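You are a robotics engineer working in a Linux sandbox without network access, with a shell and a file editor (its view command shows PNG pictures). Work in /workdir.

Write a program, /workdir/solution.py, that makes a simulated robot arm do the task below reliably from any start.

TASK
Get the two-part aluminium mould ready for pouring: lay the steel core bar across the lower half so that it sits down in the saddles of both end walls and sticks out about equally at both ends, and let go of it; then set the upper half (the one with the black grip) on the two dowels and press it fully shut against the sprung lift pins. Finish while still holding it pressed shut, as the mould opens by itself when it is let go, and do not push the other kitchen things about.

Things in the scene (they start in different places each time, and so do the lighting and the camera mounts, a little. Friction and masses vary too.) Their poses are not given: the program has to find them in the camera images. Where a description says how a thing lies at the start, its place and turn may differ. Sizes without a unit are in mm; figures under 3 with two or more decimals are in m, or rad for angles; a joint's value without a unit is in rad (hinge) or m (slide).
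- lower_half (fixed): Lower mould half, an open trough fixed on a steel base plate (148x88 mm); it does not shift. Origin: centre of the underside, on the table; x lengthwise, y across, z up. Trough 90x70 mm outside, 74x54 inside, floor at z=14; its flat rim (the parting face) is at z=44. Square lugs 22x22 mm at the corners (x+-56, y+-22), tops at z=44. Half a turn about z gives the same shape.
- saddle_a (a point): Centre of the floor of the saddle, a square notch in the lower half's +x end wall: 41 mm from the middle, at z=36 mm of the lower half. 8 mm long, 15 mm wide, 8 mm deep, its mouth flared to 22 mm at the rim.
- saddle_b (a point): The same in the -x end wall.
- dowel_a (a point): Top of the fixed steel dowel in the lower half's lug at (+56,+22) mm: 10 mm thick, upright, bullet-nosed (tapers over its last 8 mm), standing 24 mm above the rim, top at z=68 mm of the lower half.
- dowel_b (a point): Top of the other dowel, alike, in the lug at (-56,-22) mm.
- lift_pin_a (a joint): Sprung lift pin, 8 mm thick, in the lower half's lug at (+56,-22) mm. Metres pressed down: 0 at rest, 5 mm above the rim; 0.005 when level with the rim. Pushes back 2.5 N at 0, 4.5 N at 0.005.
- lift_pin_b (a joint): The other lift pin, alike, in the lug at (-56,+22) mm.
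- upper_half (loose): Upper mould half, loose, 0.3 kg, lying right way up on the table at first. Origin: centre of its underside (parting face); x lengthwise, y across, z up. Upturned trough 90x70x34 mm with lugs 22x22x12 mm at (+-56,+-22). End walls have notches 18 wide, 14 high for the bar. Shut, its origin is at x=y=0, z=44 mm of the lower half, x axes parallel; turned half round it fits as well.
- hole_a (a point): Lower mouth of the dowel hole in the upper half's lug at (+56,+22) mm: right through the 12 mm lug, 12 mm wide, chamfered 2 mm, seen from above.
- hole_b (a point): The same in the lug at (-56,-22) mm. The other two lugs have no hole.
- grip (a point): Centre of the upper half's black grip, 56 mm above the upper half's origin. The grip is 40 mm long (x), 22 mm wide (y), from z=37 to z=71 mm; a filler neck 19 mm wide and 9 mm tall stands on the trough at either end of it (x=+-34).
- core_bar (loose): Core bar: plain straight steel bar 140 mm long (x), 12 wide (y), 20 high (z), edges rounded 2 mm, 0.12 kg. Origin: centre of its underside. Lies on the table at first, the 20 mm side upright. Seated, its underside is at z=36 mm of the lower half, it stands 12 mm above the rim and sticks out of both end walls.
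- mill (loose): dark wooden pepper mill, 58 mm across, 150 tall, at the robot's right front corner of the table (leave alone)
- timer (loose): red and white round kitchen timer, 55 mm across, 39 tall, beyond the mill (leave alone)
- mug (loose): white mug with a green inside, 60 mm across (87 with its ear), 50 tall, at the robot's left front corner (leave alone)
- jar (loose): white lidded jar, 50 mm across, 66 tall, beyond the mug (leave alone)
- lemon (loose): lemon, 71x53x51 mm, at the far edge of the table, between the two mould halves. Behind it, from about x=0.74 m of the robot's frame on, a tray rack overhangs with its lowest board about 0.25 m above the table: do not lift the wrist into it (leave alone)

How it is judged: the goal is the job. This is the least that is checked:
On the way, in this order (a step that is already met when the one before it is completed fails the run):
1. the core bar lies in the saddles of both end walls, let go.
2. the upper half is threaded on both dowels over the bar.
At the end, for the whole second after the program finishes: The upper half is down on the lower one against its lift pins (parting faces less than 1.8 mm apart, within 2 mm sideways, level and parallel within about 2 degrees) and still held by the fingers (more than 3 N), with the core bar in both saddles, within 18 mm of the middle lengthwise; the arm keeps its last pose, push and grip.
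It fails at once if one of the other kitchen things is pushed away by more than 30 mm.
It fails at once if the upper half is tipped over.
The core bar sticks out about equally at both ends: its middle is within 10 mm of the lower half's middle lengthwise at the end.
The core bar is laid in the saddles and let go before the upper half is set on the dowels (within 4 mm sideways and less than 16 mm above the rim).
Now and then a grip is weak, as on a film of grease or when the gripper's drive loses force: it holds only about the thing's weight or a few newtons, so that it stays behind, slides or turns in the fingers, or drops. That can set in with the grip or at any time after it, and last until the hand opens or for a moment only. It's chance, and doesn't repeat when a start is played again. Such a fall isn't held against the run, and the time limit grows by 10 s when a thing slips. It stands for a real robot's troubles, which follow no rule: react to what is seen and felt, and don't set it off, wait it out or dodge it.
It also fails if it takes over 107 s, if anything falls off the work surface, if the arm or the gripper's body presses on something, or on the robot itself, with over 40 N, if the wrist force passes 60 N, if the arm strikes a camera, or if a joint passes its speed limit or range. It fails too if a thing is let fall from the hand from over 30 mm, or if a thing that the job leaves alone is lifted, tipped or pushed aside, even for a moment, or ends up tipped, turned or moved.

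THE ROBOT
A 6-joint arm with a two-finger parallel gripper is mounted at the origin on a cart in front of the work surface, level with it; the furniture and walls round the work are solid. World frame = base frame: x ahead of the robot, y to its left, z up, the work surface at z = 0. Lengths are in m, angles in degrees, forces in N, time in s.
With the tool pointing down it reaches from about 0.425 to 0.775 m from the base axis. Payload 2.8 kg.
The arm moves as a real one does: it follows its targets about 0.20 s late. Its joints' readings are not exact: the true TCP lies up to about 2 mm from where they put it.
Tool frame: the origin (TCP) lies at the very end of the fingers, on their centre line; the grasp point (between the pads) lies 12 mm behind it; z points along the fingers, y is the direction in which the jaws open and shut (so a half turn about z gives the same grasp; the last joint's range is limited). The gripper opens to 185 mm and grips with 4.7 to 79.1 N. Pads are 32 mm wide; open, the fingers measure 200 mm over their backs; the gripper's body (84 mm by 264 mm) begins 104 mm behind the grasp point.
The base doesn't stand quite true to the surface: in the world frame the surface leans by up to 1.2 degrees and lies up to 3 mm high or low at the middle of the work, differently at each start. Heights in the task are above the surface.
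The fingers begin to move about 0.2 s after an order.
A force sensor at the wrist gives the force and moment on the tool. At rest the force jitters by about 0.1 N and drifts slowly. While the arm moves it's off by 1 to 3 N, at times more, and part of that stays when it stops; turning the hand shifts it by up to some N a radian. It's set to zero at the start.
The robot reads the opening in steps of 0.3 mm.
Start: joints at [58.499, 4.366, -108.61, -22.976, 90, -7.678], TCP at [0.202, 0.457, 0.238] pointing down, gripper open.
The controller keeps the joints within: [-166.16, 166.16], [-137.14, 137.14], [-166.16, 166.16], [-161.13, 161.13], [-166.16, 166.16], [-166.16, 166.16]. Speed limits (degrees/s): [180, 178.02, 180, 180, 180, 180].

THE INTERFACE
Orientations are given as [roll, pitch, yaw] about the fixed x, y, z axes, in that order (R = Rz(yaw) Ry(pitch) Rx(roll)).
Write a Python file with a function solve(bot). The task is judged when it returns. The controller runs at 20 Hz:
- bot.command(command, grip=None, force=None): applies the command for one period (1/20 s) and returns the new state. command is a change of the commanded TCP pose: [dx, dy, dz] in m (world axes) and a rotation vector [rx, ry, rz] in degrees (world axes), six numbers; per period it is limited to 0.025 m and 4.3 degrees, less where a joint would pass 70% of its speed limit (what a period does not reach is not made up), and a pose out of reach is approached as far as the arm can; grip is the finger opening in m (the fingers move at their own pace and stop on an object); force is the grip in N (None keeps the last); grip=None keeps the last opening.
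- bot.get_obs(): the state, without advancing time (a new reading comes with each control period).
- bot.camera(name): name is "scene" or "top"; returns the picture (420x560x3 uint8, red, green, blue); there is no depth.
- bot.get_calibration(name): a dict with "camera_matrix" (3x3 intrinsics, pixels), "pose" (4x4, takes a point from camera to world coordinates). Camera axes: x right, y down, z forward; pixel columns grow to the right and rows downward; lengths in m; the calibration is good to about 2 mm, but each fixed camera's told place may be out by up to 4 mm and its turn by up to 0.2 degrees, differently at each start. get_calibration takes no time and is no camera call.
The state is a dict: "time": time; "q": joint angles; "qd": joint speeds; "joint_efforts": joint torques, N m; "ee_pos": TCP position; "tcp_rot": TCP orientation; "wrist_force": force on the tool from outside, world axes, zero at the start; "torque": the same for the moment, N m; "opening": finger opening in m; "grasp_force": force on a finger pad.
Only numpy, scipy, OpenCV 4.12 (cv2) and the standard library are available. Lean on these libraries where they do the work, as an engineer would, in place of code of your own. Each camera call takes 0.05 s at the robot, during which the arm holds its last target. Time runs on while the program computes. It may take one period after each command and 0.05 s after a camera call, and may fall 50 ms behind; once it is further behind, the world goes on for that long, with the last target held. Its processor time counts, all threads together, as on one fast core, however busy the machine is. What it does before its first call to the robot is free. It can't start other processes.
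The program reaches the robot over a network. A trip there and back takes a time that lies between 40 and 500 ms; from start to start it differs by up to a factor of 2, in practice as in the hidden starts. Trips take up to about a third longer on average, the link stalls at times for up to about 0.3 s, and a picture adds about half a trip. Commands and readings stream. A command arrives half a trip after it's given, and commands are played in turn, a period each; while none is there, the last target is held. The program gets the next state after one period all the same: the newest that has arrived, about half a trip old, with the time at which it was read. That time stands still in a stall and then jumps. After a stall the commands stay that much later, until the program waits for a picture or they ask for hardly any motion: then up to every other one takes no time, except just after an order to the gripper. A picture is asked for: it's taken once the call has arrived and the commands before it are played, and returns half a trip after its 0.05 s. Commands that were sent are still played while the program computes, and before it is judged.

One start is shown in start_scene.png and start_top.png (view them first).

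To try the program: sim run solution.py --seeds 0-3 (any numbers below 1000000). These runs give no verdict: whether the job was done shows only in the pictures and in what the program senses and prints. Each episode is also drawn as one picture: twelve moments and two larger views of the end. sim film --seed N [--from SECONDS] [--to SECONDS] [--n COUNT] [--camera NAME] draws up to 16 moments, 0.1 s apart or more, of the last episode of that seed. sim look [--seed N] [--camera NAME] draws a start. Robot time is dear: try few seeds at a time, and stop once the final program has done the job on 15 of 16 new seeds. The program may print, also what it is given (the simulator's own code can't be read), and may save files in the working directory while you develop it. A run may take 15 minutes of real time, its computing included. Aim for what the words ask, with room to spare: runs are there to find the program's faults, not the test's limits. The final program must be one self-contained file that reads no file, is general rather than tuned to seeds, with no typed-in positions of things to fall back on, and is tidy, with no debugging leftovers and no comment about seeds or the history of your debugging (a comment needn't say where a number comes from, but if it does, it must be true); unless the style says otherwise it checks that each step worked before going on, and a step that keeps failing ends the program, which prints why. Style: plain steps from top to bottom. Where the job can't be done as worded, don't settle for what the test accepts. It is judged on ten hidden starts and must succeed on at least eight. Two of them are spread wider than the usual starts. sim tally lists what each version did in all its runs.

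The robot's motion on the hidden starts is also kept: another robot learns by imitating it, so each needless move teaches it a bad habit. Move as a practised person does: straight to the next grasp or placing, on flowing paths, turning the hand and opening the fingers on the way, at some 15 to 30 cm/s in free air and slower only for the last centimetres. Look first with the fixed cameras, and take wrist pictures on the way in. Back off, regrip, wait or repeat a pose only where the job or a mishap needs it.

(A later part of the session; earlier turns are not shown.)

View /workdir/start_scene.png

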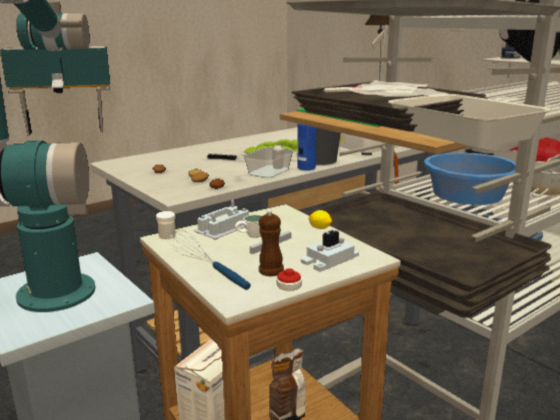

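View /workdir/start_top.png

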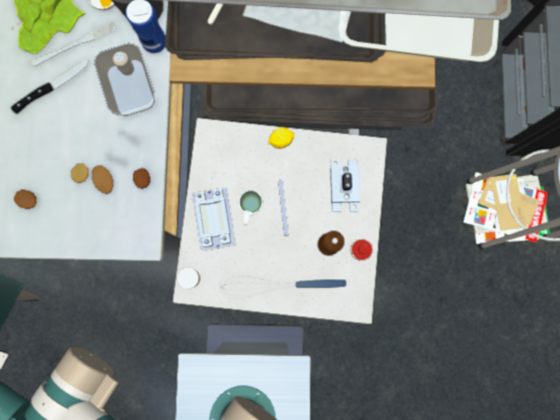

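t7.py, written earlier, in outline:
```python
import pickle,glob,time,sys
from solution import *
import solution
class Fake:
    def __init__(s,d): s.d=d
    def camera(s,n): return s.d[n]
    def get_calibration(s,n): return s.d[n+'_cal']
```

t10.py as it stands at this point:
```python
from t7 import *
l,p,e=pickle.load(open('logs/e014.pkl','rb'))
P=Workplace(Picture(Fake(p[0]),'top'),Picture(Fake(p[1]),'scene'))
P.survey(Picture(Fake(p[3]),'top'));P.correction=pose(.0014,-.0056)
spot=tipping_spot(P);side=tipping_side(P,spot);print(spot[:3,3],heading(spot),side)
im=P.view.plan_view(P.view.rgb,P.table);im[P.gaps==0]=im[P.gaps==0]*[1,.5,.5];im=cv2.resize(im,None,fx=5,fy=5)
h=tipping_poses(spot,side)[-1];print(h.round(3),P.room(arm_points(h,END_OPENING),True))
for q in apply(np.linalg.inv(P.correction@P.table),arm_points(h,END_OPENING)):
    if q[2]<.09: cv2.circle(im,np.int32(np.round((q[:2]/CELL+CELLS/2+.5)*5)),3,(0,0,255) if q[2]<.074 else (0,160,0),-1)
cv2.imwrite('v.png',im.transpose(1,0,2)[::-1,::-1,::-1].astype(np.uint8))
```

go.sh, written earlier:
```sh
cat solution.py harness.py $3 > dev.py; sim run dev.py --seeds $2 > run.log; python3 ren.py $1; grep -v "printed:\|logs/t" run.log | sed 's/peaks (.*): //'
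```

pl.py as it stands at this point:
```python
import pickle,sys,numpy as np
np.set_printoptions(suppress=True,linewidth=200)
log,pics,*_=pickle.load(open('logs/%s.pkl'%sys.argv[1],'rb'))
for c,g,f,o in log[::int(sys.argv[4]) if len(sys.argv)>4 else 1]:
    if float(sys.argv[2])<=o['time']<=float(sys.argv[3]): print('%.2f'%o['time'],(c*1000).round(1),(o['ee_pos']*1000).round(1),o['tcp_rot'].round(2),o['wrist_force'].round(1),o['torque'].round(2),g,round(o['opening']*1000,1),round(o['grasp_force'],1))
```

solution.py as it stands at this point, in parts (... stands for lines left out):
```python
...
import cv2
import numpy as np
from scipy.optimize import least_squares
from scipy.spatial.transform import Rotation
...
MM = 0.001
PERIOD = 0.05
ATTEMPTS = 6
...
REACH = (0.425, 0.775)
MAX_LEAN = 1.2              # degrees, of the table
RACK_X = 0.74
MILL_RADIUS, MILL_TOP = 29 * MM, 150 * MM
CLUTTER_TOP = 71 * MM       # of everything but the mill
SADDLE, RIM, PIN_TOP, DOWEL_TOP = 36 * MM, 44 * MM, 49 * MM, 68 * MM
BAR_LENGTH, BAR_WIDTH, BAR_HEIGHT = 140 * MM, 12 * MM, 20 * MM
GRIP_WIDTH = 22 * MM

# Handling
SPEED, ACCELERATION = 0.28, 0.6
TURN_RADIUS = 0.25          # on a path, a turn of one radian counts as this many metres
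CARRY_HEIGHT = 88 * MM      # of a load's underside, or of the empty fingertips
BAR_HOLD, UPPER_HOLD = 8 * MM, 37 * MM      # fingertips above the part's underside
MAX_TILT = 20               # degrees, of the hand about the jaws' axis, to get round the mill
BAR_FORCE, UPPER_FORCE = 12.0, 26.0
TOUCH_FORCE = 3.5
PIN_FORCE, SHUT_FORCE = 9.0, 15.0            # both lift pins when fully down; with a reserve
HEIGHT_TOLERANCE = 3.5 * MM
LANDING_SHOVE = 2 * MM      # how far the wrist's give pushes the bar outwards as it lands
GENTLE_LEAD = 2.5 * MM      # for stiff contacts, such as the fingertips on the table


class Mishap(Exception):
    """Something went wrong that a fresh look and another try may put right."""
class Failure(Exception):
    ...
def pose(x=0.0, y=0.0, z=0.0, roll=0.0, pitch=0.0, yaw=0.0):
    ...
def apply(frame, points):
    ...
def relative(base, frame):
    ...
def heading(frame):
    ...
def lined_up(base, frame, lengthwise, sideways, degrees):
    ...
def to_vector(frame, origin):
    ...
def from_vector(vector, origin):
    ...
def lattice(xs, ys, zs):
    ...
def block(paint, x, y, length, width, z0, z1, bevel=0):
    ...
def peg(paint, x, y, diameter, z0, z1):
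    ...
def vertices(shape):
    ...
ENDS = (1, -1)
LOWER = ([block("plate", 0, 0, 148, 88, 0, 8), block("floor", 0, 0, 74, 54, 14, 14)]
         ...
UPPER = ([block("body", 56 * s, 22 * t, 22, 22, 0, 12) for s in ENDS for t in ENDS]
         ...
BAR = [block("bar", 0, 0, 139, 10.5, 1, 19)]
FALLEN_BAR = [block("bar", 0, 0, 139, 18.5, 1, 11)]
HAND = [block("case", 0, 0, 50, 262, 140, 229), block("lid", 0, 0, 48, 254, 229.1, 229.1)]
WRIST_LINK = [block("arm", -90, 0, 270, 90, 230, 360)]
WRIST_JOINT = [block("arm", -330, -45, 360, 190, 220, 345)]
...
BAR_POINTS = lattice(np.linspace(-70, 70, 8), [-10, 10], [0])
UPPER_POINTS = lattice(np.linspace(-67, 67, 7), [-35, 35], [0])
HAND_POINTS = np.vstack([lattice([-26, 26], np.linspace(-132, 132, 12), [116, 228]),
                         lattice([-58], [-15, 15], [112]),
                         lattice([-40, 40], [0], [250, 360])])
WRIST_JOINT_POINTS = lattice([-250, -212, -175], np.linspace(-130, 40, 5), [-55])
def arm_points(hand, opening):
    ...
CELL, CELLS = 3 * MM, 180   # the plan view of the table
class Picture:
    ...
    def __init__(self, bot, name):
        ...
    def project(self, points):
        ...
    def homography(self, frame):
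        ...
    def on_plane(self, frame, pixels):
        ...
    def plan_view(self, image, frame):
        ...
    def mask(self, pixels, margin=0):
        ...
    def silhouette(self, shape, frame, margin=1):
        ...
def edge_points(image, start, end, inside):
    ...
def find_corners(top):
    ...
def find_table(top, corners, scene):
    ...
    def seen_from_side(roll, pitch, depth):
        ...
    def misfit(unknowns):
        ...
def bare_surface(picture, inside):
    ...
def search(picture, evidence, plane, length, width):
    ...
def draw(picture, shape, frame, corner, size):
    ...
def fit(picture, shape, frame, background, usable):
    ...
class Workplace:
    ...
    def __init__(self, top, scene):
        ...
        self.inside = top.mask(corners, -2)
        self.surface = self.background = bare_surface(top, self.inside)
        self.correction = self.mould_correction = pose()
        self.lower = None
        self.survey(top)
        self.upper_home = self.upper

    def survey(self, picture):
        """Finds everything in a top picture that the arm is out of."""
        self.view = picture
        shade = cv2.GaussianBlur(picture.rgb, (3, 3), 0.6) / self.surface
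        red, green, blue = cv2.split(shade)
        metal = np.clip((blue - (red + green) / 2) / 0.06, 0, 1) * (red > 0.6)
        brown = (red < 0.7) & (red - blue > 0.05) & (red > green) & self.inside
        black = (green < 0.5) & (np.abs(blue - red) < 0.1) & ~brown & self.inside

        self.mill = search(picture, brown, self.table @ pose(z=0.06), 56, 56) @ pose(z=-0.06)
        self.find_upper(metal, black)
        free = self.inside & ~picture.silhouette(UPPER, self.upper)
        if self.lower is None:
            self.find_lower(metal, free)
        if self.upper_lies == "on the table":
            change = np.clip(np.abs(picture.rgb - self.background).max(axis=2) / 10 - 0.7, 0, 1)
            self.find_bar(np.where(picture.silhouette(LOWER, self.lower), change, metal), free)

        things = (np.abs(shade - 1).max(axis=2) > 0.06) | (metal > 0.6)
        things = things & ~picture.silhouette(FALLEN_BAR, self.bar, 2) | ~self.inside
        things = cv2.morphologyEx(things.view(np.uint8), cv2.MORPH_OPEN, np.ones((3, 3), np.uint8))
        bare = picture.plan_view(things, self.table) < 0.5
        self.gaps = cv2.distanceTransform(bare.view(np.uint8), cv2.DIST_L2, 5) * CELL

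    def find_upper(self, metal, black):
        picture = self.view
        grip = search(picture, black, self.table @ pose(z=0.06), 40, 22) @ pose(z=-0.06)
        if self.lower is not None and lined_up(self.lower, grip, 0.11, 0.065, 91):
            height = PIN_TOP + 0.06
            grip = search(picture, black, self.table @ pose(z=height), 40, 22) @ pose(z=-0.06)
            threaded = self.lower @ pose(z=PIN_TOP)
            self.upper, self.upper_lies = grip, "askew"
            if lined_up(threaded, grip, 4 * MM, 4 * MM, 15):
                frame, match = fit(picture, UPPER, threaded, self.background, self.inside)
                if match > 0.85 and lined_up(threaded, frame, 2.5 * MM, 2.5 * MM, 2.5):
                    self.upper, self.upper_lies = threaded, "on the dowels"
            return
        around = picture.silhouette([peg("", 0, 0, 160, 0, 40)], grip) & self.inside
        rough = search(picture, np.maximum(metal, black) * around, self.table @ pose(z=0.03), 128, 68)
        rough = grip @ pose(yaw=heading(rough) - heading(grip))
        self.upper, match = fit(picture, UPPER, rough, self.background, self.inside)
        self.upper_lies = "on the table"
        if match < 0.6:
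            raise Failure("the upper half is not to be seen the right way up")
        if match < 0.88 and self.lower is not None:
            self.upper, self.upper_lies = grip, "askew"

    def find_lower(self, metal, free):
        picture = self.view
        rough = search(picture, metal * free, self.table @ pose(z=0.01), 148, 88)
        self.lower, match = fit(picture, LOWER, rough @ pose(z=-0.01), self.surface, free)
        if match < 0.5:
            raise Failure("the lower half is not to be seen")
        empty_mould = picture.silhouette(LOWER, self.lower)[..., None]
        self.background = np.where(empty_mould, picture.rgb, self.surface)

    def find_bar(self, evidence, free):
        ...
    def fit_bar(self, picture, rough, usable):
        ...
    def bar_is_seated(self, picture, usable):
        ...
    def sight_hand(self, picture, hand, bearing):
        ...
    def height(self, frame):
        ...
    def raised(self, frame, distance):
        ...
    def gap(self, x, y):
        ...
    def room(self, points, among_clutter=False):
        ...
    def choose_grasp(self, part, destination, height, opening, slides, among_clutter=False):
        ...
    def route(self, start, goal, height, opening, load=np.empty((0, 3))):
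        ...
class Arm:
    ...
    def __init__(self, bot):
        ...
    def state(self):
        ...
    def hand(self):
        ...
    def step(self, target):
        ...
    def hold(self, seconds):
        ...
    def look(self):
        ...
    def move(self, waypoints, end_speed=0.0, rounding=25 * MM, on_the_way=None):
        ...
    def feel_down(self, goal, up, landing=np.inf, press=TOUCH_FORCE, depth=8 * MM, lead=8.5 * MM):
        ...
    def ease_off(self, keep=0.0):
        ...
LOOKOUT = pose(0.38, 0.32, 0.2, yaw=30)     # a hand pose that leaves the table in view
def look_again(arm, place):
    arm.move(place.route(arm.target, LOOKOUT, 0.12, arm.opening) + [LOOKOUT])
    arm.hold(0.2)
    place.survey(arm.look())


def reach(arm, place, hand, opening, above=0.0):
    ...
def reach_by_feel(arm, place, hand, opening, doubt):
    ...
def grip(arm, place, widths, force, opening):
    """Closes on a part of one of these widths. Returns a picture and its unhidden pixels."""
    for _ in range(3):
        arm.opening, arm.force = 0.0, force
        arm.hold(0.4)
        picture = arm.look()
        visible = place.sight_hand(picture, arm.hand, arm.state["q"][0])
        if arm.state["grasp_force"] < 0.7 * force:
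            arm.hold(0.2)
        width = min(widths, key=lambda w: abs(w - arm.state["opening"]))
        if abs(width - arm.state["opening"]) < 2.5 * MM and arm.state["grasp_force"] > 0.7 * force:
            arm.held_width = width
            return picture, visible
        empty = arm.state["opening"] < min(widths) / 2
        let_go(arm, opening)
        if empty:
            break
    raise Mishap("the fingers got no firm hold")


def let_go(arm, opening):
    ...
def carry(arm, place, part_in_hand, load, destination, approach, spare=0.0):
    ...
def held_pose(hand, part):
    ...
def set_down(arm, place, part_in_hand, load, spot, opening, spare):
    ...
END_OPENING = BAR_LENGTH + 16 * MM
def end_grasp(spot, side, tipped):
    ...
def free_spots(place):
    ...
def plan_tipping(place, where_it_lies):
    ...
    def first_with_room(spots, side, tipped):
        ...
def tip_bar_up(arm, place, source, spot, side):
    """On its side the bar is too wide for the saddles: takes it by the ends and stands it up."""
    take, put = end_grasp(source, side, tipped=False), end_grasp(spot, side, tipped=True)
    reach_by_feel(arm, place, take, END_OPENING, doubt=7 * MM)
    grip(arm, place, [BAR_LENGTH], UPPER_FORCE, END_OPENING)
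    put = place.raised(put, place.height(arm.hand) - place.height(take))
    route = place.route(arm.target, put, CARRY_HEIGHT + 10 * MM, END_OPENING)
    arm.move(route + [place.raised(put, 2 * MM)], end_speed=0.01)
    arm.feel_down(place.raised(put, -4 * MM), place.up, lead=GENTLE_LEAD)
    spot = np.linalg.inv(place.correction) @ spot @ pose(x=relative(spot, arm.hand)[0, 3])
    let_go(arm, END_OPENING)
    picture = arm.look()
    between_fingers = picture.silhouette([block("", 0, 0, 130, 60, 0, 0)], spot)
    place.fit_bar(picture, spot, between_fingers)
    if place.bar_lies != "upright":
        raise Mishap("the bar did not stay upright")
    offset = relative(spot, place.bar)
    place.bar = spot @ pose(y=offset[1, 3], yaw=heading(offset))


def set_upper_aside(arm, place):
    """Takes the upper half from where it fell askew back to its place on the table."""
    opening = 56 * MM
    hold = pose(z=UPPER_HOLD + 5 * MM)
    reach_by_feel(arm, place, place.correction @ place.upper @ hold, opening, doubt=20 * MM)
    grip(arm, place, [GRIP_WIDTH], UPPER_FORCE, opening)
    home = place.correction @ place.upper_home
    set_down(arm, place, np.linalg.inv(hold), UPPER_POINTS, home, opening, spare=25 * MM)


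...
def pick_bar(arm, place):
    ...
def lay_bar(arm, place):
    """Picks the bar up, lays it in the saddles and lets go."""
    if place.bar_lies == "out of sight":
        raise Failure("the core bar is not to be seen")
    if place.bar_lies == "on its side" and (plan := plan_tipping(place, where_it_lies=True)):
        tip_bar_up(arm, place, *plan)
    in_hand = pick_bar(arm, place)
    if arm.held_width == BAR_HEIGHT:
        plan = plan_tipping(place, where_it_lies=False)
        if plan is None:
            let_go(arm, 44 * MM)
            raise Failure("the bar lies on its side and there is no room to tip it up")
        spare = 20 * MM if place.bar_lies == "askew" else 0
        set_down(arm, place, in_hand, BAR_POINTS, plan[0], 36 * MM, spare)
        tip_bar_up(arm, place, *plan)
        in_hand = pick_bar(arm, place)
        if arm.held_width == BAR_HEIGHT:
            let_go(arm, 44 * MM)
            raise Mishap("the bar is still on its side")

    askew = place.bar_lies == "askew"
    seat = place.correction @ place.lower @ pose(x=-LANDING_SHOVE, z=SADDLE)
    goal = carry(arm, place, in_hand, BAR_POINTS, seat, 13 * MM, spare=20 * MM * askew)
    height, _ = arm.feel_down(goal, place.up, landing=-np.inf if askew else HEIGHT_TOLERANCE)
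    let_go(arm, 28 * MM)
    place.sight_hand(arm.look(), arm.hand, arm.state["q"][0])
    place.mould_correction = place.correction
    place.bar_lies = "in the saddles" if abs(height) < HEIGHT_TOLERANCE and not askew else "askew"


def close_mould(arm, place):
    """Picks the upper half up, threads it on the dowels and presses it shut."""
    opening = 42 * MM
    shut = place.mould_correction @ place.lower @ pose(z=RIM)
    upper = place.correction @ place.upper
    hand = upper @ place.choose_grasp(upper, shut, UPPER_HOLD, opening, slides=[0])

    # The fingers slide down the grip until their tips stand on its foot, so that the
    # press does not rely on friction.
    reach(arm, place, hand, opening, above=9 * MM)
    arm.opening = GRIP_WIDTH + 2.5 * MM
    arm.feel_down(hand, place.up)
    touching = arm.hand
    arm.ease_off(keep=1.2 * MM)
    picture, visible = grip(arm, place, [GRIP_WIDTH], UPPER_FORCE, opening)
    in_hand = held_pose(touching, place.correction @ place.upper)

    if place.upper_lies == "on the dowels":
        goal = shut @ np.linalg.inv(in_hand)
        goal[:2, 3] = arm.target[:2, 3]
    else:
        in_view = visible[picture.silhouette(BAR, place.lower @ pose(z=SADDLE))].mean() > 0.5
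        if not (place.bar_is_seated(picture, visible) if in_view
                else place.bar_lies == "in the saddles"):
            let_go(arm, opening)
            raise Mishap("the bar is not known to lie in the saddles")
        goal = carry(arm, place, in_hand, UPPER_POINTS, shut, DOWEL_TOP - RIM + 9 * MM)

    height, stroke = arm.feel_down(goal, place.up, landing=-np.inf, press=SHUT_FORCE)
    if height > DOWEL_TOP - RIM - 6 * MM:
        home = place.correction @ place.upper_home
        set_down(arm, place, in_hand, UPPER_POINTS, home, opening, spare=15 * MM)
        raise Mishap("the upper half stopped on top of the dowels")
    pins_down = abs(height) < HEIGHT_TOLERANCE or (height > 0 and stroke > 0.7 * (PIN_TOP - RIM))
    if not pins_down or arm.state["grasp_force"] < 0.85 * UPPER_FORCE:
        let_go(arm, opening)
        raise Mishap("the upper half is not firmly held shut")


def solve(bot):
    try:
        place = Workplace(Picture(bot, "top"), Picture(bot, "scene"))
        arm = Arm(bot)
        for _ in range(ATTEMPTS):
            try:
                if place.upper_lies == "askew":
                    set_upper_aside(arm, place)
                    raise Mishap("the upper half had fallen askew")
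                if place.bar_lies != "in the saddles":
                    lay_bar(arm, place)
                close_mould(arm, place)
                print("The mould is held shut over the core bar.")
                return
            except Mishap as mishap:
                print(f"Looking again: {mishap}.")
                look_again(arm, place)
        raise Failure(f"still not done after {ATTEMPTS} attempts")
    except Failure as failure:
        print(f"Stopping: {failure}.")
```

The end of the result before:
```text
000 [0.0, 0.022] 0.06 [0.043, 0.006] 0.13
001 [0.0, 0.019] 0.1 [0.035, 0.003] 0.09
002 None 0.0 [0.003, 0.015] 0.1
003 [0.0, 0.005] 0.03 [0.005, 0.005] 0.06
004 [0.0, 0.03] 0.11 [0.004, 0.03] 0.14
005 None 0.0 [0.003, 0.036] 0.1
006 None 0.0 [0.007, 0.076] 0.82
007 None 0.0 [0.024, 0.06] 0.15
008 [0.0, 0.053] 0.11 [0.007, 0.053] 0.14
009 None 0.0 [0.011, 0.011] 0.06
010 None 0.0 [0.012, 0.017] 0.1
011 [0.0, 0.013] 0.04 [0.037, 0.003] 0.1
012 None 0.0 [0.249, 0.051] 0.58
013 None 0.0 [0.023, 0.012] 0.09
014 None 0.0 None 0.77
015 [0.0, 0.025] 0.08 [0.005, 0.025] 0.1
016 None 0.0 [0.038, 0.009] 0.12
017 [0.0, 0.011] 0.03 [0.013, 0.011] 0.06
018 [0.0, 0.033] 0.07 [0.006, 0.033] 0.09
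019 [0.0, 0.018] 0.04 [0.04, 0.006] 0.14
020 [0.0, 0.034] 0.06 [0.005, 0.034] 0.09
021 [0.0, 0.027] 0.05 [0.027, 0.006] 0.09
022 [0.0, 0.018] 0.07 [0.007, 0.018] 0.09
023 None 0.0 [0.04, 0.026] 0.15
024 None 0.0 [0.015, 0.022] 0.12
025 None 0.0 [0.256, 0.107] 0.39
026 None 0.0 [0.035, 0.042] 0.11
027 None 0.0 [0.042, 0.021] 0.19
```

```bash
cd /workdir; cat > ba.py <<'E'
import pickle,cv2,numpy as np,sys
o=[]
for n in sys.argv[1:]:
    l,p,e=pickle.load(open('logs/%s.pkl'%n,'rb'));S=[x for x in p if 'scene' in x];T=[x for x in p if 'top' in x]
    def c(x,k,w,h,s):
        cal=x[k+'_cal'];q=cal['camera_matrix']@(np.linalg.inv(cal['pose'])@[.5,-.08,.03,1])[:3];u=(q[:2]/q[2]).astype(int)
        return cv2.resize(x[k][u[1]-h:u[1]+h,u[0]-w:u[0]+w,::-1],s,interpolation=2)
    im=np.hstack([c(S[0],'scene',115,55,(460,220)),c(S[-1],'scene',115,55,(460,220))]);cv2.putText(im,n,(5,20),0,.7,(0,255,255),2);o.append(im)
if len(o)%2:o.append(o[0]*0)
cv2.imwrite('v.png',np.vstack([np.hstack(o[i:i+2]) for i in range(0,len(o),2)]))
E
(cat inj.py; echo "WHAT=BAR_POINTS; WHEN=13") > i1.py; sh go.sh f 7,8,27 i1.py | grep -v "  fit\|  hand\|drawn"; (cat inj.py; echo "WHAT=UPPER_POINTS; WHEN=29") > i2.py; sh go.sh f 15-17 i2.py | grep -v "  hand\|drawn"; python3 ba.py f007 f008 f027 f015 f016 f017
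```

View /workdir/v.png

```text
seed 7: ran (29.7 s, 0.91 s of it while the program computed)
  {'wrist_N': 18.68, 'joint_speed': 0.21}
      survey: upper on the table [0.597 0.039] 5 bar upright [ 0.505 -0.174] -22
    Looking again: the part slipped out of the fingers.
      survey: upper on the table [0.597 0.039] 5 bar upright [ 0.503 -0.152] -19
      feel t=16.3..18.0 h=-0.1 stroke=0.0 Fend [-0.7  0.2  4.1] maxlat 0.8 off [0.5 0.5] grip 12.0
      feel t=20.4..21.5 h=1.1 stroke=0.0 Fend [-1.9 -1.2  4.4] maxlat 2.3 off [0.6 0.3] grip 2.5
      feel t=23.9..27.6 h=0.3 stroke=4.7 Fend [-1.2 -0.2 19.9] maxlat 3.7 off [ 0.9 -0.1] grip 22.8
    The mould is held shut over the core bar.
      end force [-1.5 -2.3 16.3] -> [-1.5 -2.3 16.3] grip 33.5
seed 8: ran (19.57 s, 0.9 s of it while the program computed)
  {'wrist_N': 40.46, 'joint_speed': 0.21}
      survey: upper on the table [ 0.595 -0.158] -20 bar upright [0.527 0.009] -4
    Looking again: the part slipped out of the fingers.
      survey: upper on the table [ 0.595 -0.158] -20 bar on its side [ 0.527 -0.001] -2
      feel t=13.0..15.6 h=0.2 stroke=0.0 Fend [-8.   0.9  9.9] maxlat 8.0 off [0.1 0.1] grip 5.3
    Stopping: the bar lies on its side and there is no room to tip it up.
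      end force [-0.8  6.4  6.7] -> [ -2.7 -11.4  14.9] grip 7.4
seed 27: ran (58.33 s, 1.83 s of it while the program computed)
  {'wrist_N': 42.47, 'joint_speed': 0.42}
      survey: upper on the table [0.624 0.07 ] -18 bar upright [0.449 0.001] 26
    Looking again: the part slipped out of the fingers.
      survey: upper on the table [0.624 0.07 ] -18 bar on its side [ 0.478 -0.058] 27
      feel t=13.9..16.0 h=2.9 stroke=0.0 Fend [-2.   0.8  2.1] maxlat 2.1 off [-0.4  0.1] grip 1.6
      feel t=19.2..21.1 h=-0.0 stroke=0.1 Fend [-6.  -1.1 12.2] maxlat 6.1 off [0.5 0.3] grip 15.2
      feel t=24.3..27.1 h=0.7 stroke=0.0 Fend [-1.6 -0.4  3. ] maxlat 1.6 off [ 0.5 -0.5] grip 1.6
      feel t=30.8..33.5 h=0.5 stroke=0.0 Fend [-1.5  0.1  2.9] maxlat 1.5 off [-0.  -0.2] grip 27.6
      feel t=40.9..42.9 h=-0.0 stroke=0.0 Fend [-1.7  0.9  3.4] maxlat 1.9 off [0.6 0.2] grip 12.0
      feel t=46.6..47.8 h=1.8 stroke=0.0 Fend [-1.6 -0.   2.7] maxlat 1.6 off [0.3 0.6] grip 1.9
      feel t=51.7..55.9 h=0.4 stroke=4.8 Fend [-4.7  5.2 20.3] maxlat 8.2 off [ 0.6 -0.2] grip 38.8
    The mould is held shut over the core bar.
      end force [-7.1  3.  18.7] -> [-7.2  3.  18.8] grip 38.8
3 run
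seed 15: stopped at 31.92 s: the force at the wrist passed 60 N (31.92 s, 1.03 s of it while the program computed)
  {'wrist_N': 60.09, 'joint_speed': 0.27}
      survey: upper on the table [ 0.533 -0.234] -15 bar upright [ 0.462 -0.062] -19
      feel t=7.3..9.4 h=-0.6 stroke=0.0 Fend [-0.5  1.   4.9] maxlat 2.2 off [0.3 0.5] grip 12.0
      feel t=12.1..13.8 h=-1.6 stroke=0.0 Fend [-0.8  1.8  4.3] maxlat 1.9 off [0.3 0.4] grip 2.6
      fit bar [2.  0.3] -0.1 m0.87
      fit fallen [0.5 3.6] 0.0 m0.70
    Looking again: the part slipped out of the fingers.
      fit upper [0.6 1.3] -5.4 m0.67
      survey: upper askew [ 0.492 -0.139] -45 bar in the saddles [ 0.462 -0.062] -19
      feel t=22.9..23.4 h=30.7 stroke=0.0 Fend [-8.4  2.8 35.6] maxlat 8.9 off [3.4 2.2] grip 18.1
    Looking again: the fingers got no firm hold.
      fit upper [-1.9  1.7] -0.0 m0.60
      survey: upper askew [ 0.498 -0.16 ] -15 bar in the saddles [ 0.462 -0.062] -19
      feel t=31.3..31.6 h=31.6 stroke=0.0 Fend [-7.4  3.1 23.8] maxlat 8.0 off [ 0.4 -0. ] grip 12.6
seed 16: ran (21.0 s, 0.73 s of it while the program computed)
  {'wrist_N': 18.83, 'joint_speed': 0.23}
      survey: upper on the table [0.594 0.054] 19 bar upright [ 0.501 -0.061] -3
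      feel t=7.1..8.6 h=0.4 stroke=0.0 Fend [-0.6  0.7  3.7] maxlat 0.9 off [ 0.1 -0.1] grip 12.0
      feel t=11.2..12.2 h=2.5 stroke=0.0 Fend [-2.1 -1.   4.7] maxlat 2.3 off [ 0.4 -0.1] grip 2.7
      fit bar [-0.4 -0.4] 0.1 m0.82
      fit fallen [0.3 0.8] -0.2 m0.51
    Looking again: the part slipped out of the fingers.
      fit upper [-3.2 -3.9] -0.6 m0.17
    Stopping: the upper half is not to be seen the right way up.
      end force [-1.5  0.6  0.1] -> [-1.7  0.4  0.3] grip 0.0
seed 17: ran (31.97 s, 0.7 s of it while the program computed)
  {'wrist_N': 21.51, 'joint_speed': 0.27}
      survey: upper on the table [ 0.508 -0.239] 4 bar upright [ 0.453 -0.085] -23
      feel t=7.7..9.5 h=3.5 stroke=0.3 Fend [ 2.3 -0.9 17.2] maxlat 4.9 off [3.  0.5] grip 12.0
      feel t=12.4..13.6 h=1.1 stroke=0.0 Fend [-1.8  2.4  6.6] maxlat 3.0 off [ 0.4 -0.1] grip 3.2
      fit bar [1.2 0.5] -0.1 m0.93
      fit fallen [-0.1 -2.7] -0.6 m0.62
    Looking again: the part slipped out of the fingers.
      fit upper [3.9 0.4] -1.1 m0.98
      fit bar [1.2 0.4] -0.1 m0.93
      fit fallen [-0.1 -2.4] -0.6 m0.65
      survey: upper on the table [ 0.576 -0.017] -16 bar in the saddles [0.602 0.073] -5
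      feel t=22.0..23.0 h=1.3 stroke=0.0 Fend [-2.4  0.7  5.4] maxlat 2.5 off [ 0.3 -0.2] grip 2.8
      feel t=25.3..29.7 h=0.1 stroke=4.6 Fend [-4.5 -2.1 14.9] maxlat 9.9 off [-0.5 -0.5] grip 42.3
    The mould is held shut over the core bar.
      end force [-2.5 -3.5 12.7] -> [-2.4 -3.4 12.6] grip 42.3
3 run
```

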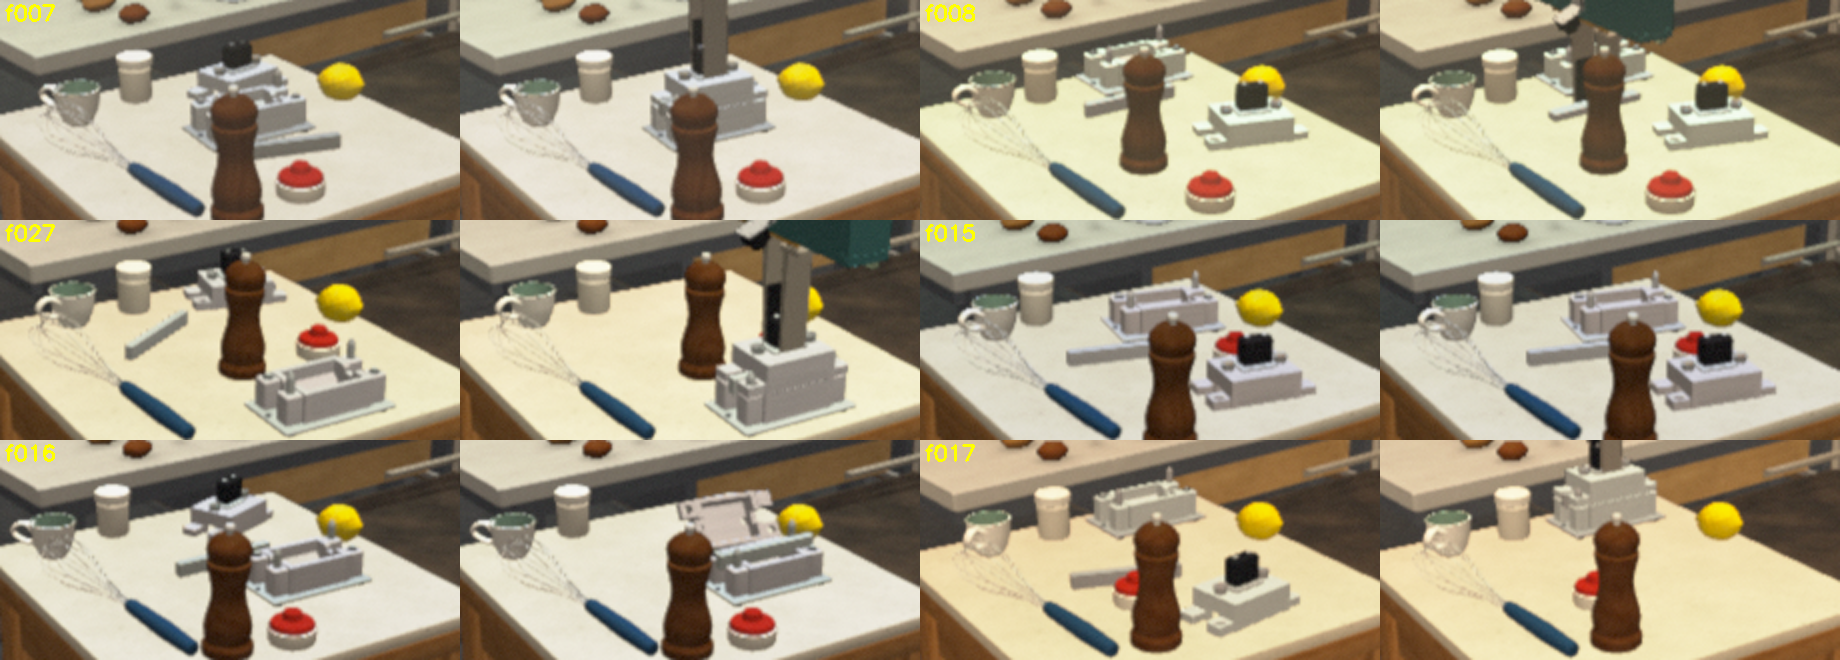

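```bash
cd /workdir; python3 -c "
import pickle,cv2,numpy as np
o=[]
for n,i in (('f015',4),('f015',-1),('f016',4),('f008',2)):
  l,p,e=pickle.load(open('logs/%s.pkl'%n,'rb'));p=[x for x in p if 'top' in x]
  o.append(cv2.resize(p[i]['top'][110:320,170:420,::-1],None,fx=1.9,fy=1.9,interpolation=2))
cv2.imwrite('v.png',np.hstack(o))"; sim film --seed 15 --from 15 --to 25 --n 12
cat > t10.py <<'E'
from t7 import *
import collections
l,p,e=pickle.load(open('logs/f008.pkl','rb'))
P=Workplace(Picture(Fake(p[0]),'top'),Picture(Fake(p[1]),'scene'))
P.survey(Picture(Fake(p[3]),'top'))
S=list(free_spots(P));print(len(S))
for side in ENDS:
  for t in (False,True):
    r=sorted([(round(P.room(arm_points(end_grasp(s,side,t),END_OPENING),True)*1000,1),round(heading(s)-np.degrees(np.arctan2(s[1,3],s[0,3]))),*s[:2,3].round(2).tolist()) for s in S])[::-1];print(side,t,r[:5])
E
python3 t10.py
```

View /workdir/v.png

```text
picture: /workdir/pics/part_6_15.png
0
1 False []
1 True []
-1 False []
-1 True []
```

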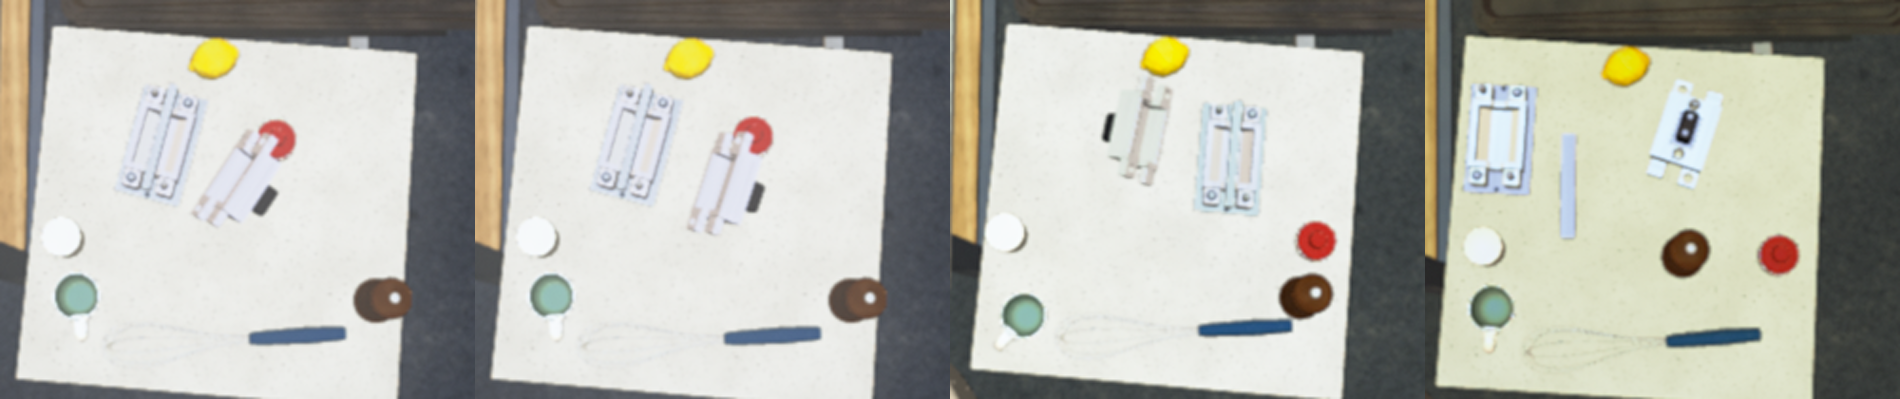

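```bash
cd /workdir; cat > t13.py <<'E'
from t7 import *
for f in sorted(glob.glob('logs/[c-f]0*.pkl')):
    l,p,e=pickle.load(open(f,'rb'));p=[x for x in p if 'top' in x]
    a=Picture(Fake(p[0]),'top');m=a.mask(find_corners(a),-2)
    print(f,[np.median((x['top']/(a.rgb+1e-3))[m],axis=0).round(2).tolist()[1] for x in p[1:]], np.median((p[-1]['top']/(a.rgb+1e-3))[m],axis=0))
E
python3 t13.py
```

```text
logs/c005.pkl [0.9900000095367432, 1.0, 0.9900000095367432, 0.9900000095367432, 0.9900000095367432, 1.0, 0.9900000095367432] [0.99 0.99 0.99]
logs/c006.pkl [1.0, 1.0, 1.0, 1.0] [1. 1. 1.]
logs/c007.pkl [0.9900000095367432, 0.9800000190734863, 1.0, 0.9900000095367432] [0.99 0.99 0.99]
logs/c008.pkl [1.0, 1.0, 1.0, 1.0] [1. 1. 1.]
logs/d000.pkl [1.0099999904632568, 0.9800000190734863, 1.0099999904632568, 1.0099999904632568, 1.0099999904632568, 1.0099999904632568, 1.0099999904632568, 1.0099999904632568, 1.0099999904632568] [1.01 1.01 1.02]
logs/d001.pkl [1.0, 1.0, 1.0, 1.0, 1.0, 1.0, 1.0, 1.0] [1. 1. 1.]
logs/d002.pkl [1.0, 1.0, 1.0, 1.0, 1.0, 1.0] [1. 1. 1.]
logs/d003.pkl [1.0, 1.0, 1.0099999904632568, 1.0, 1.0, 1.0, 1.0, 1.0099999904632568] [1.   1.01 1.01]
logs/e009.pkl [1.0, 1.0, 1.0, 0.9900000095367432, 1.0, 0.9900000095367432] [0.99 0.99 0.99]
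logs/e010.pkl [1.0, 1.0, 1.0099999904632568, 1.0, 1.0, 1.0] [1.   1.   1.01]
logs/e011.pkl [1.0, 1.0, 1.0, 1.0, 1.0, 1.0] [1.   1.   1.01]
logs/e012.pkl [1.0099999904632568, 0.9800000190734863, 1.0199999809265137, 1.0199999809265137, 1.0099999904632568, 1.0099999904632568, 1.0199999809265137, 1.0099999904632568, 0.9800000190734863, 1.0099999904632568, 1.0199999809265137] [1.02 1.02 1.02]
logs/e013.pkl [1.0, 1.0, 1.0, 1.0, 1.0, 1.0099999904632568] [1.01 1.01 1.01]
logs/e014.pkl [1.0, 1.0, 1.0, 1.0, 1.0, 1.0, 1.0, 1.0, 1.0] [1. 1. 1.]
logs/f007.pkl [0.9900000095367432, 1.0, 0.9900000095367432, 0.9800000190734863, 1.0, 0.9900000095367432] [0.99 0.99 0.99]
logs/f008.pkl [1.0, 0.9599999785423279, 1.0, 1.0] [1. 1. 1.]
logs/f015.pkl [0.9700000286102295, 0.9800000190734863, 0.9700000286102295, 1.0, 0.9700000286102295, 1.0] [1. 1. 1.]
logs/f016.pkl [1.0, 1.0, 1.0, 1.0, 1.0] [1. 1. 1.]
logs/f017.pkl [1.0, 1.0199999809265137, 1.0, 1.0, 1.0099999904632568, 1.0199999809265137] [1.02 1.02 1.02]
logs/f027.pkl [1.0, 1.0, 1.0, 1.0, 1.0, 1.0, 1.0, 1.0, 1.0] [1. 1. 1.]
```

```bash
cd /workdir; python3 - <<'E'
exec(open('ed.py').read())
rep('''    def survey(self, picture):''','''    def match_exposure(self, picture):
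        """Scales a later top picture so that the bare table looks as it did in the first."""
        gains = (picture.rgb / self.background)[self.inside]
        picture.rgb /= np.median(gains[np.abs(gains - 1).max(axis=1) < 0.2], axis=0)
        return picture

    def survey(self, picture):''')
rep("place.survey(arm.look())","place.survey(place.match_exposure(arm.look()))")
rep('''        picture = arm.look()
        visible''','''        picture = place.match_exposure(arm.look())
        visible''')
rep('''    picture = arm.look()
    between''','''    picture = place.match_exposure(arm.look())
    between''')
rep("place.sight_hand(arm.look(), ","place.sight_hand(place.match_exposure(arm.look()), ")
between("        if match < 0.6:\n            raise Failure(\"the upper","    def find_lower",'''        if match < (0.6 if self.lower is None else 0.88):
            flanks = [picture.silhouette([block("", 0, 24 * s, 40, 8, 34, 34)], grip, 0) for s in ENDS]
            if self.lower is None or min(metal[flank].mean() for flank in flanks) < 0.5:
                raise Failure("the upper half is not to be seen the right way up")
            self.upper, self.upper_lies = grip, "askew"

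''')
rep("opening, doubt=20 * MM)","opening, doubt=28 * MM)")
between("def close_mould","def solve",'''def grip_upper(arm, place, hand):
    """Slides the fingers down the grip until their tips stand on its foot, and closes them.

    The press then goes through the fingertips and does not rely on friction. Returns the
    hand's pose as it touched, with the picture taken meanwhile and its unhidden pixels.
    """
    arm.opening = GRIP_WIDTH + 2.5 * MM
    arm.feel_down(hand, place.up)
    touching = arm.hand
    arm.ease_off(keep=1.2 * MM)
    return touching, *grip(arm, place, [GRIP_WIDTH], UPPER_FORCE, UPPER_OPENING)


def carry_upper(arm, place):
    """Picks the upper half up and brings it over the dowels. Returns the hand's pose when shut."""
    shut = place.mould_correction @ place.lower @ pose(z=RIM)
    upper = place.correction @ place.upper
    hand = upper @ place.choose_grasp(upper, shut, UPPER_HOLD, UPPER_OPENING, slides=[0])
    reach(arm, place, hand, UPPER_OPENING, above=9 * MM)
    touching, picture, visible = grip_upper(arm, place, hand)
    if place.upper_lies == "on the dowels":
        return place.raised(touching, -STROKE_LEFT)

    in_view = visible[picture.silhouette(BAR, place.lower @ pose(z=SADDLE))].mean() > 0.5
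    if not (place.bar_is_seated(picture, visible) if in_view else place.bar_lies == "in the saddles"):
        let_go(arm, UPPER_OPENING)
        raise Mishap("the bar is not known to lie in the saddles")
    in_hand = held_pose(touching, place.correction @ place.upper)
    return carry(arm, place, in_hand, UPPER_POINTS, shut, DOWEL_TOP - RIM + 9 * MM)


def press_shut(arm, place, goal):
    """Threads the held upper half on the dowels and presses until the lift pins are down."""
    for _ in range(3):
        height, stroke = arm.feel_down(goal, place.up, landing=-np.inf, press=SHUT_FORCE)
        if height > DOWEL_TOP - RIM - 6 * MM:
            in_hand = held_pose(goal, place.mould_correction @ place.lower @ pose(z=RIM))
            home = place.correction @ place.upper_home
            set_down(arm, place, in_hand, UPPER_POINTS, home, UPPER_OPENING, spare=15 * MM)
            raise Mishap("the upper half stopped on top of the dowels")

        # If the half has slid in the fingers it stops higher, but the pins' stroke is still felt.
        pins_down = abs(height) < HEIGHT_TOLERANCE or (height > 0 and stroke > 0.7 * (PIN_TOP - RIM))
        if pins_down and max(state["grasp_force"] for state in arm.states[-4:]) > 0.7 * UPPER_FORCE:
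            return
        let_go(arm, UPPER_OPENING)
        if not pins_down:
            break
        print("Gripping again: the grip has gone weak.")
        arm.move([place.raised(arm.target, 12 * MM)])
        touching, _, _ = grip_upper(arm, place, place.raised(goal, PIN_TOP - RIM))
        goal = place.raised(touching, -STROKE_LEFT)
    raise Mishap("the upper half is not firmly held shut")


''')
rep("                close_mould(arm, place)\n","                press_shut(arm, place, carry_upper(arm, place))\n")
rep("BAR_FORCE, UPPER_FORCE =","UPPER_OPENING = 42 * MM\nBAR_FORCE, UPPER_FORCE =")
rep("HEIGHT_TOLERANCE = ","STROKE_LEFT = 3 * MM        # of the lift pins, once the fingertips are felt to touch\nHEIGHT_TOLERANCE = ")
save()
E
cat > i4.py <<'E'

_carry=carry; _I={'on':0}
def carry(arm,place,pih,load,*a,**k):
    if load is UPPER_POINTS and _I['on']==0: _I['on']=1
    return _carry(arm,place,pih,load,*a,**k)
def INJECT(s,grip,force):
    if _I['on']==1 and grip>0.03: _I['on']=2
    return grip,(4.7 if _I['on']==1 else force)
E
sh go.sh g 8 i1.py | grep -v "  fit\|  hand\|drawn"; sh go.sh g 18-19 i4.py | grep -v "  hand\|drawn"; (cat inj.py; echo "WHAT=UPPER_POINTS; WHEN=44") > i2.py; sh go.sh g 20-22 i2.py | grep -v "  hand\|drawn"; python3 ba.py g008 g018 g019 g020 g021 g022
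```

View /workdir/v.png

```text
seed 8: ran (54.57 s, 1.08 s of it while the program computed)
  {'wrist_N': 54.05, 'joint_speed': 0.42}
      survey: upper on the table [ 0.595 -0.158] -20 bar upright [0.527 0.009] -4
    Looking again: the part slipped out of the fingers.
      survey: upper on the table [ 0.595 -0.158] -20 bar on its side [ 0.527 -0.   ] -4
      feel t=13.1..15.7 h=0.2 stroke=0.0 Fend [-3.7  1.2  4.7] maxlat 3.9 off [ 0.1 -0.3] grip 2.2
      feel t=18.4..20.1 h=-0.0 stroke=0.0 Fend [-10.2   1.2  13.8] maxlat 10.3 off [-0.1  0.1] grip 17.5
      feel t=23.1..26.2 h=-1.3 stroke=0.0 Fend [-3.3 -0.3  4.9] maxlat 3.3 off [-0.5 -0.3] grip 2.6
      feel t=29.9..32.0 h=1.0 stroke=0.0 Fend [-1.6  1.2  3.4] maxlat 1.9 off [-0.7 -0.2] grip 27.9
      feel t=38.6..40.5 h=-0.1 stroke=0.0 Fend [-1.3 -0.8  3.9] maxlat 1.5 off [0.4 0.2] grip 12.0
      feel t=43.3..44.9 h=-0.2 stroke=0.0 Fend [-1.2  0.8  3.5] maxlat 1.5 off [0.4 0.1] grip 1.7
      feel t=47.8..52.0 h=0.1 stroke=4.7 Fend [-3.3 -0.9 22.4] maxlat 4.4 off [1.2 0.3] grip 46.0
    The mould is held shut over the core bar.
      end force [-4.3  4.3 19.2] -> [-4.4  4.3 19. ] grip 46.0
1 run
seed 18: stopped at 22.07 s: the force at the wrist passed 60 N (22.07 s, 0.6 s of it while the program computed)
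  {'wrist_N': 60.05, 'joint_speed': 0.23}
      survey: upper on the table [0.506 0.068] 21 bar upright [ 0.526 -0.032] 25
      feel t=7.4..8.8 h=0.2 stroke=0.0 Fend [-0.5  1.   2.9] maxlat 1.3 off [ 0.4 -0. ] grip 12.0
      feel t=11.8..12.7 h=1.5 stroke=0.0 Fend [-1.6 -1.2  2.5] maxlat 2.0 off [0.3 0. ] grip 2.0
      fit bar [-0.8  1. ] -0.2 m0.90
      fit fallen [0.2 2.2] -0.4 m0.48
      feel t=15.8..19.3 h=0.4 stroke=5.0 Fend [-4.2  2.2 21.7] maxlat 5.2 off [ 0.4 -0.2] grip 9.6
    Gripping again: the grip has gone weak.
seed 19: stopped at 19.18 s: the force at the wrist passed 60 N (19.18 s, 0.66 s of it while the program computed)
  {'wrist_N': 60.07, 'joint_speed': 0.25}
      survey: upper on the table [0.652 0.075] 2 bar upright [ 0.479 -0.015] 8
      feel t=6.9..8.3 h=0.2 stroke=0.0 Fend [-1.1  0.4  3.9] maxlat 1.2 off [0.3 0.1] grip 12.0
      feel t=11.0..12.4 h=-0.7 stroke=0.0 Fend [-1.6 -0.7  3.2] maxlat 1.8 off [0.4 0.1] grip 2.1
      fit bar [-0.2  1.1] -0.1 m0.92
      fit fallen [0.6 0.1] -0.2 m0.69
      feel t=15.2..18.6 h=0.8 stroke=4.8 Fend [-1.6 -0.  21.4] maxlat 3.9 off [ 1.1 -0.3] grip 11.6
    Gripping again: the grip has gone weak.
2 run
seed 20: ran (43.13 s, 1.18 s of it while the program computed)
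  {'wrist_N': 17.86, 'joint_speed': 0.26}
      survey: upper on the table [0.603 0.083] 11 bar upright [ 0.477 -0.006] 0
    Looking again: the part slipped out of the fingers.
      fit upper [ 1.9 -0.3] 0.7 m0.97
      fit bar [0.7 5. ] -0.9 m-158.92
      fit bar [-3.1 -0.3] 0.1 m0.53
      fit fallen [-2.5  0.3] 0.5 m0.48
      survey: upper on the table [0.603 0.083] 11 bar upright [ 0.475 -0.01 ] 0
      feel t=14.0..15.7 h=-0.0 stroke=0.0 Fend [-1.3  1.2  3.9] maxlat 1.7 off [0.6 0.2] grip 12.0
      feel t=18.5..19.6 h=0.7 stroke=0.0 Fend [-0.9 -0.7  2.7] maxlat 1.2 off [0.5 0.2] grip 2.0
      fit bar [ 2.2 -0.9] -0.2 m0.84
      fit fallen [-0.5  3.3] -0.2 m0.42
      feel t=22.5..24.5 h=20.6 stroke=4.8 Fend [-3.6  1.5 18.4] maxlat 7.6 off [0.8 0. ] grip 26.0
      feel t=26.6..28.8 h=20.4 stroke=1.4 Fend [ 2.2 -0.3 11.8] maxlat 2.3 off [ 1.5 -0.1] grip 26.0
    Looking again: the upper half stopped on top of the dowels.
      fit upper [ 0.7 -0.1] 0.9 m0.98
      fit bar [ 2.2 -0.9] -0.2 m0.90
      fit fallen [-0.6  3.3] -0.1 m0.43
      survey: upper on the table [0.605 0.083] 11 bar in the saddles [ 0.616 -0.192] 1
      feel t=33.9..35.2 h=0.6 stroke=0.0 Fend [-2.   0.9  3. ] maxlat 2.2 off [0.5 0.4] grip 1.8
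      fit bar [ 2.3 -0.9] -0.2 m0.84
      fit fallen [-0.6  3.3] -0.2 m0.42
      feel t=38.1..41.0 h=7.2 stroke=4.8 Fend [-1.   1.1 15.7] maxlat 3.9 off [0.8 0.3] grip 26.0
    The mould is held shut over the core bar.
      end force [ 2.8 -0.1 13.4] -> [ 3.  -0.3 13.6] grip 26.0
seed 21: ran (41.53 s, 0.89 s of it while the program computed)
  {'wrist_N': 24.53, 'joint_speed': 0.27}
      survey: upper on the table [ 0.506 -0.158] 9 bar upright [ 0.455 -0.04 ] 17
      feel t=7.1..8.8 h=0.1 stroke=0.0 Fend [-3.8 -8.6  6.3] maxlat 9.4 off [ 0.1 -0. ] grip 12.0
      feel t=11.4..12.4 h=2.2 stroke=0.0 Fend [-1.3  1.6  6.5] maxlat 2.0 off [0.8 0.1] grip 3.4
      fit bar [-0.7  1.2] 0.1 m0.95
      fit fallen [ 0.6 -2.4] -0.6 m0.64
      feel t=15.3..17.3 h=20.0 stroke=4.2 Fend [-7.9 -5.9 22.5] maxlat 13.4 off [0.5 0.2] grip 26.0
      feel t=19.4..21.1 h=19.1 stroke=1.2 Fend [ 2.9 -0.1 11.7] maxlat 2.9 off [ 1.4 -0.3] grip 26.0
    Looking again: the upper half stopped on top of the dowels.
      fit upper [ 2.  -1.6] -0.8 m0.98
      fit bar [-0.7  1.1] 0.1 m0.96
      fit fallen [ 0.5 -2.2] -0.7 m0.67
      survey: upper on the table [ 0.509 -0.157] 9 bar in the saddles [0.626 0.072] -4
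      feel t=27.5..28.4 h=2.3 stroke=0.0 Fend [-2.   2.1  5.7] maxlat 2.9 off [0.5 0.3] grip 3.0
      fit bar [-0.7  1.2] 0.1 m0.95
      fit fallen [ 0.6 -2.5] -0.6 m0.64
      feel t=31.2..39.5 h=0.3 stroke=4.5 Fend [-2.  -1.7 15.2] maxlat 9.6 off [ 0.3 -0.4] grip 41.4
    The mould is held shut over the core bar.
      end force [-1.9 -2.7 12.7] -> [-2.3 -2.6 13. ] grip 41.4
seed 22: ran (39.01 s, 0.75 s of it while the program computed)
  {'wrist_N': 17.63, 'joint_speed': 0.3}
      survey: upper on the table [0.593 0.042] 13 bar upright [ 0.437 -0.016] -12
      feel t=7.8..9.4 h=0.5 stroke=0.0 Fend [-0.5  0.6  3.3] maxlat 0.9 off [0.6 0.1] grip 12.0
      feel t=12.2..13.8 h=-1.6 stroke=0.0 Fend [-1.6 -0.6  2.9] maxlat 1.7 off [0.4 0.4] grip 1.9
      fit bar [ 2.  -0.3] -0.0 m0.91
      fit fallen [0.3 2.3] -0.1 m0.43
      feel t=16.7..18.8 h=20.9 stroke=4.7 Fend [ 1.3  2.5 17.1] maxlat 2.8 off [0.9 0.2] grip 26.0
      feel t=20.9..22.9 h=19.6 stroke=2.8 Fend [-3.3 -0.8 19.5] maxlat 4.3 off [1. 0.] grip 26.0
    Looking again: the upper half stopped on top of the dowels.
      fit upper [2.6 1.3] -2.2 m0.98
      fit bar [ 1.8 -0.2] -0.0 m0.91
      fit fallen [ 0.4 -3.4] 0.1 m0.66
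      survey: upper on the table [0.593 0.042] 13 bar in the saddles [ 0.565 -0.241] 5
      feel t=28.3..30.0 h=-1.8 stroke=0.0 Fend [-1.5  1.   4.7] maxlat 1.9 off [0.6 0.1] grip 2.5
      fit bar [ 1.9 -0.3] -0.0 m0.91
      fit fallen [-0.1 -0.2] 0.0 m0.50
      feel t=32.9..36.8 h=1.1 stroke=4.9 Fend [-1.2  1.9 20.5] maxlat 3.5 off [0.7 0.1] grip 44.1
    The mould is held shut over the core bar.
      end force [-2.   2.3 17.3] -> [-1.9  2.3 17. ] grip 44.1
3 run
```

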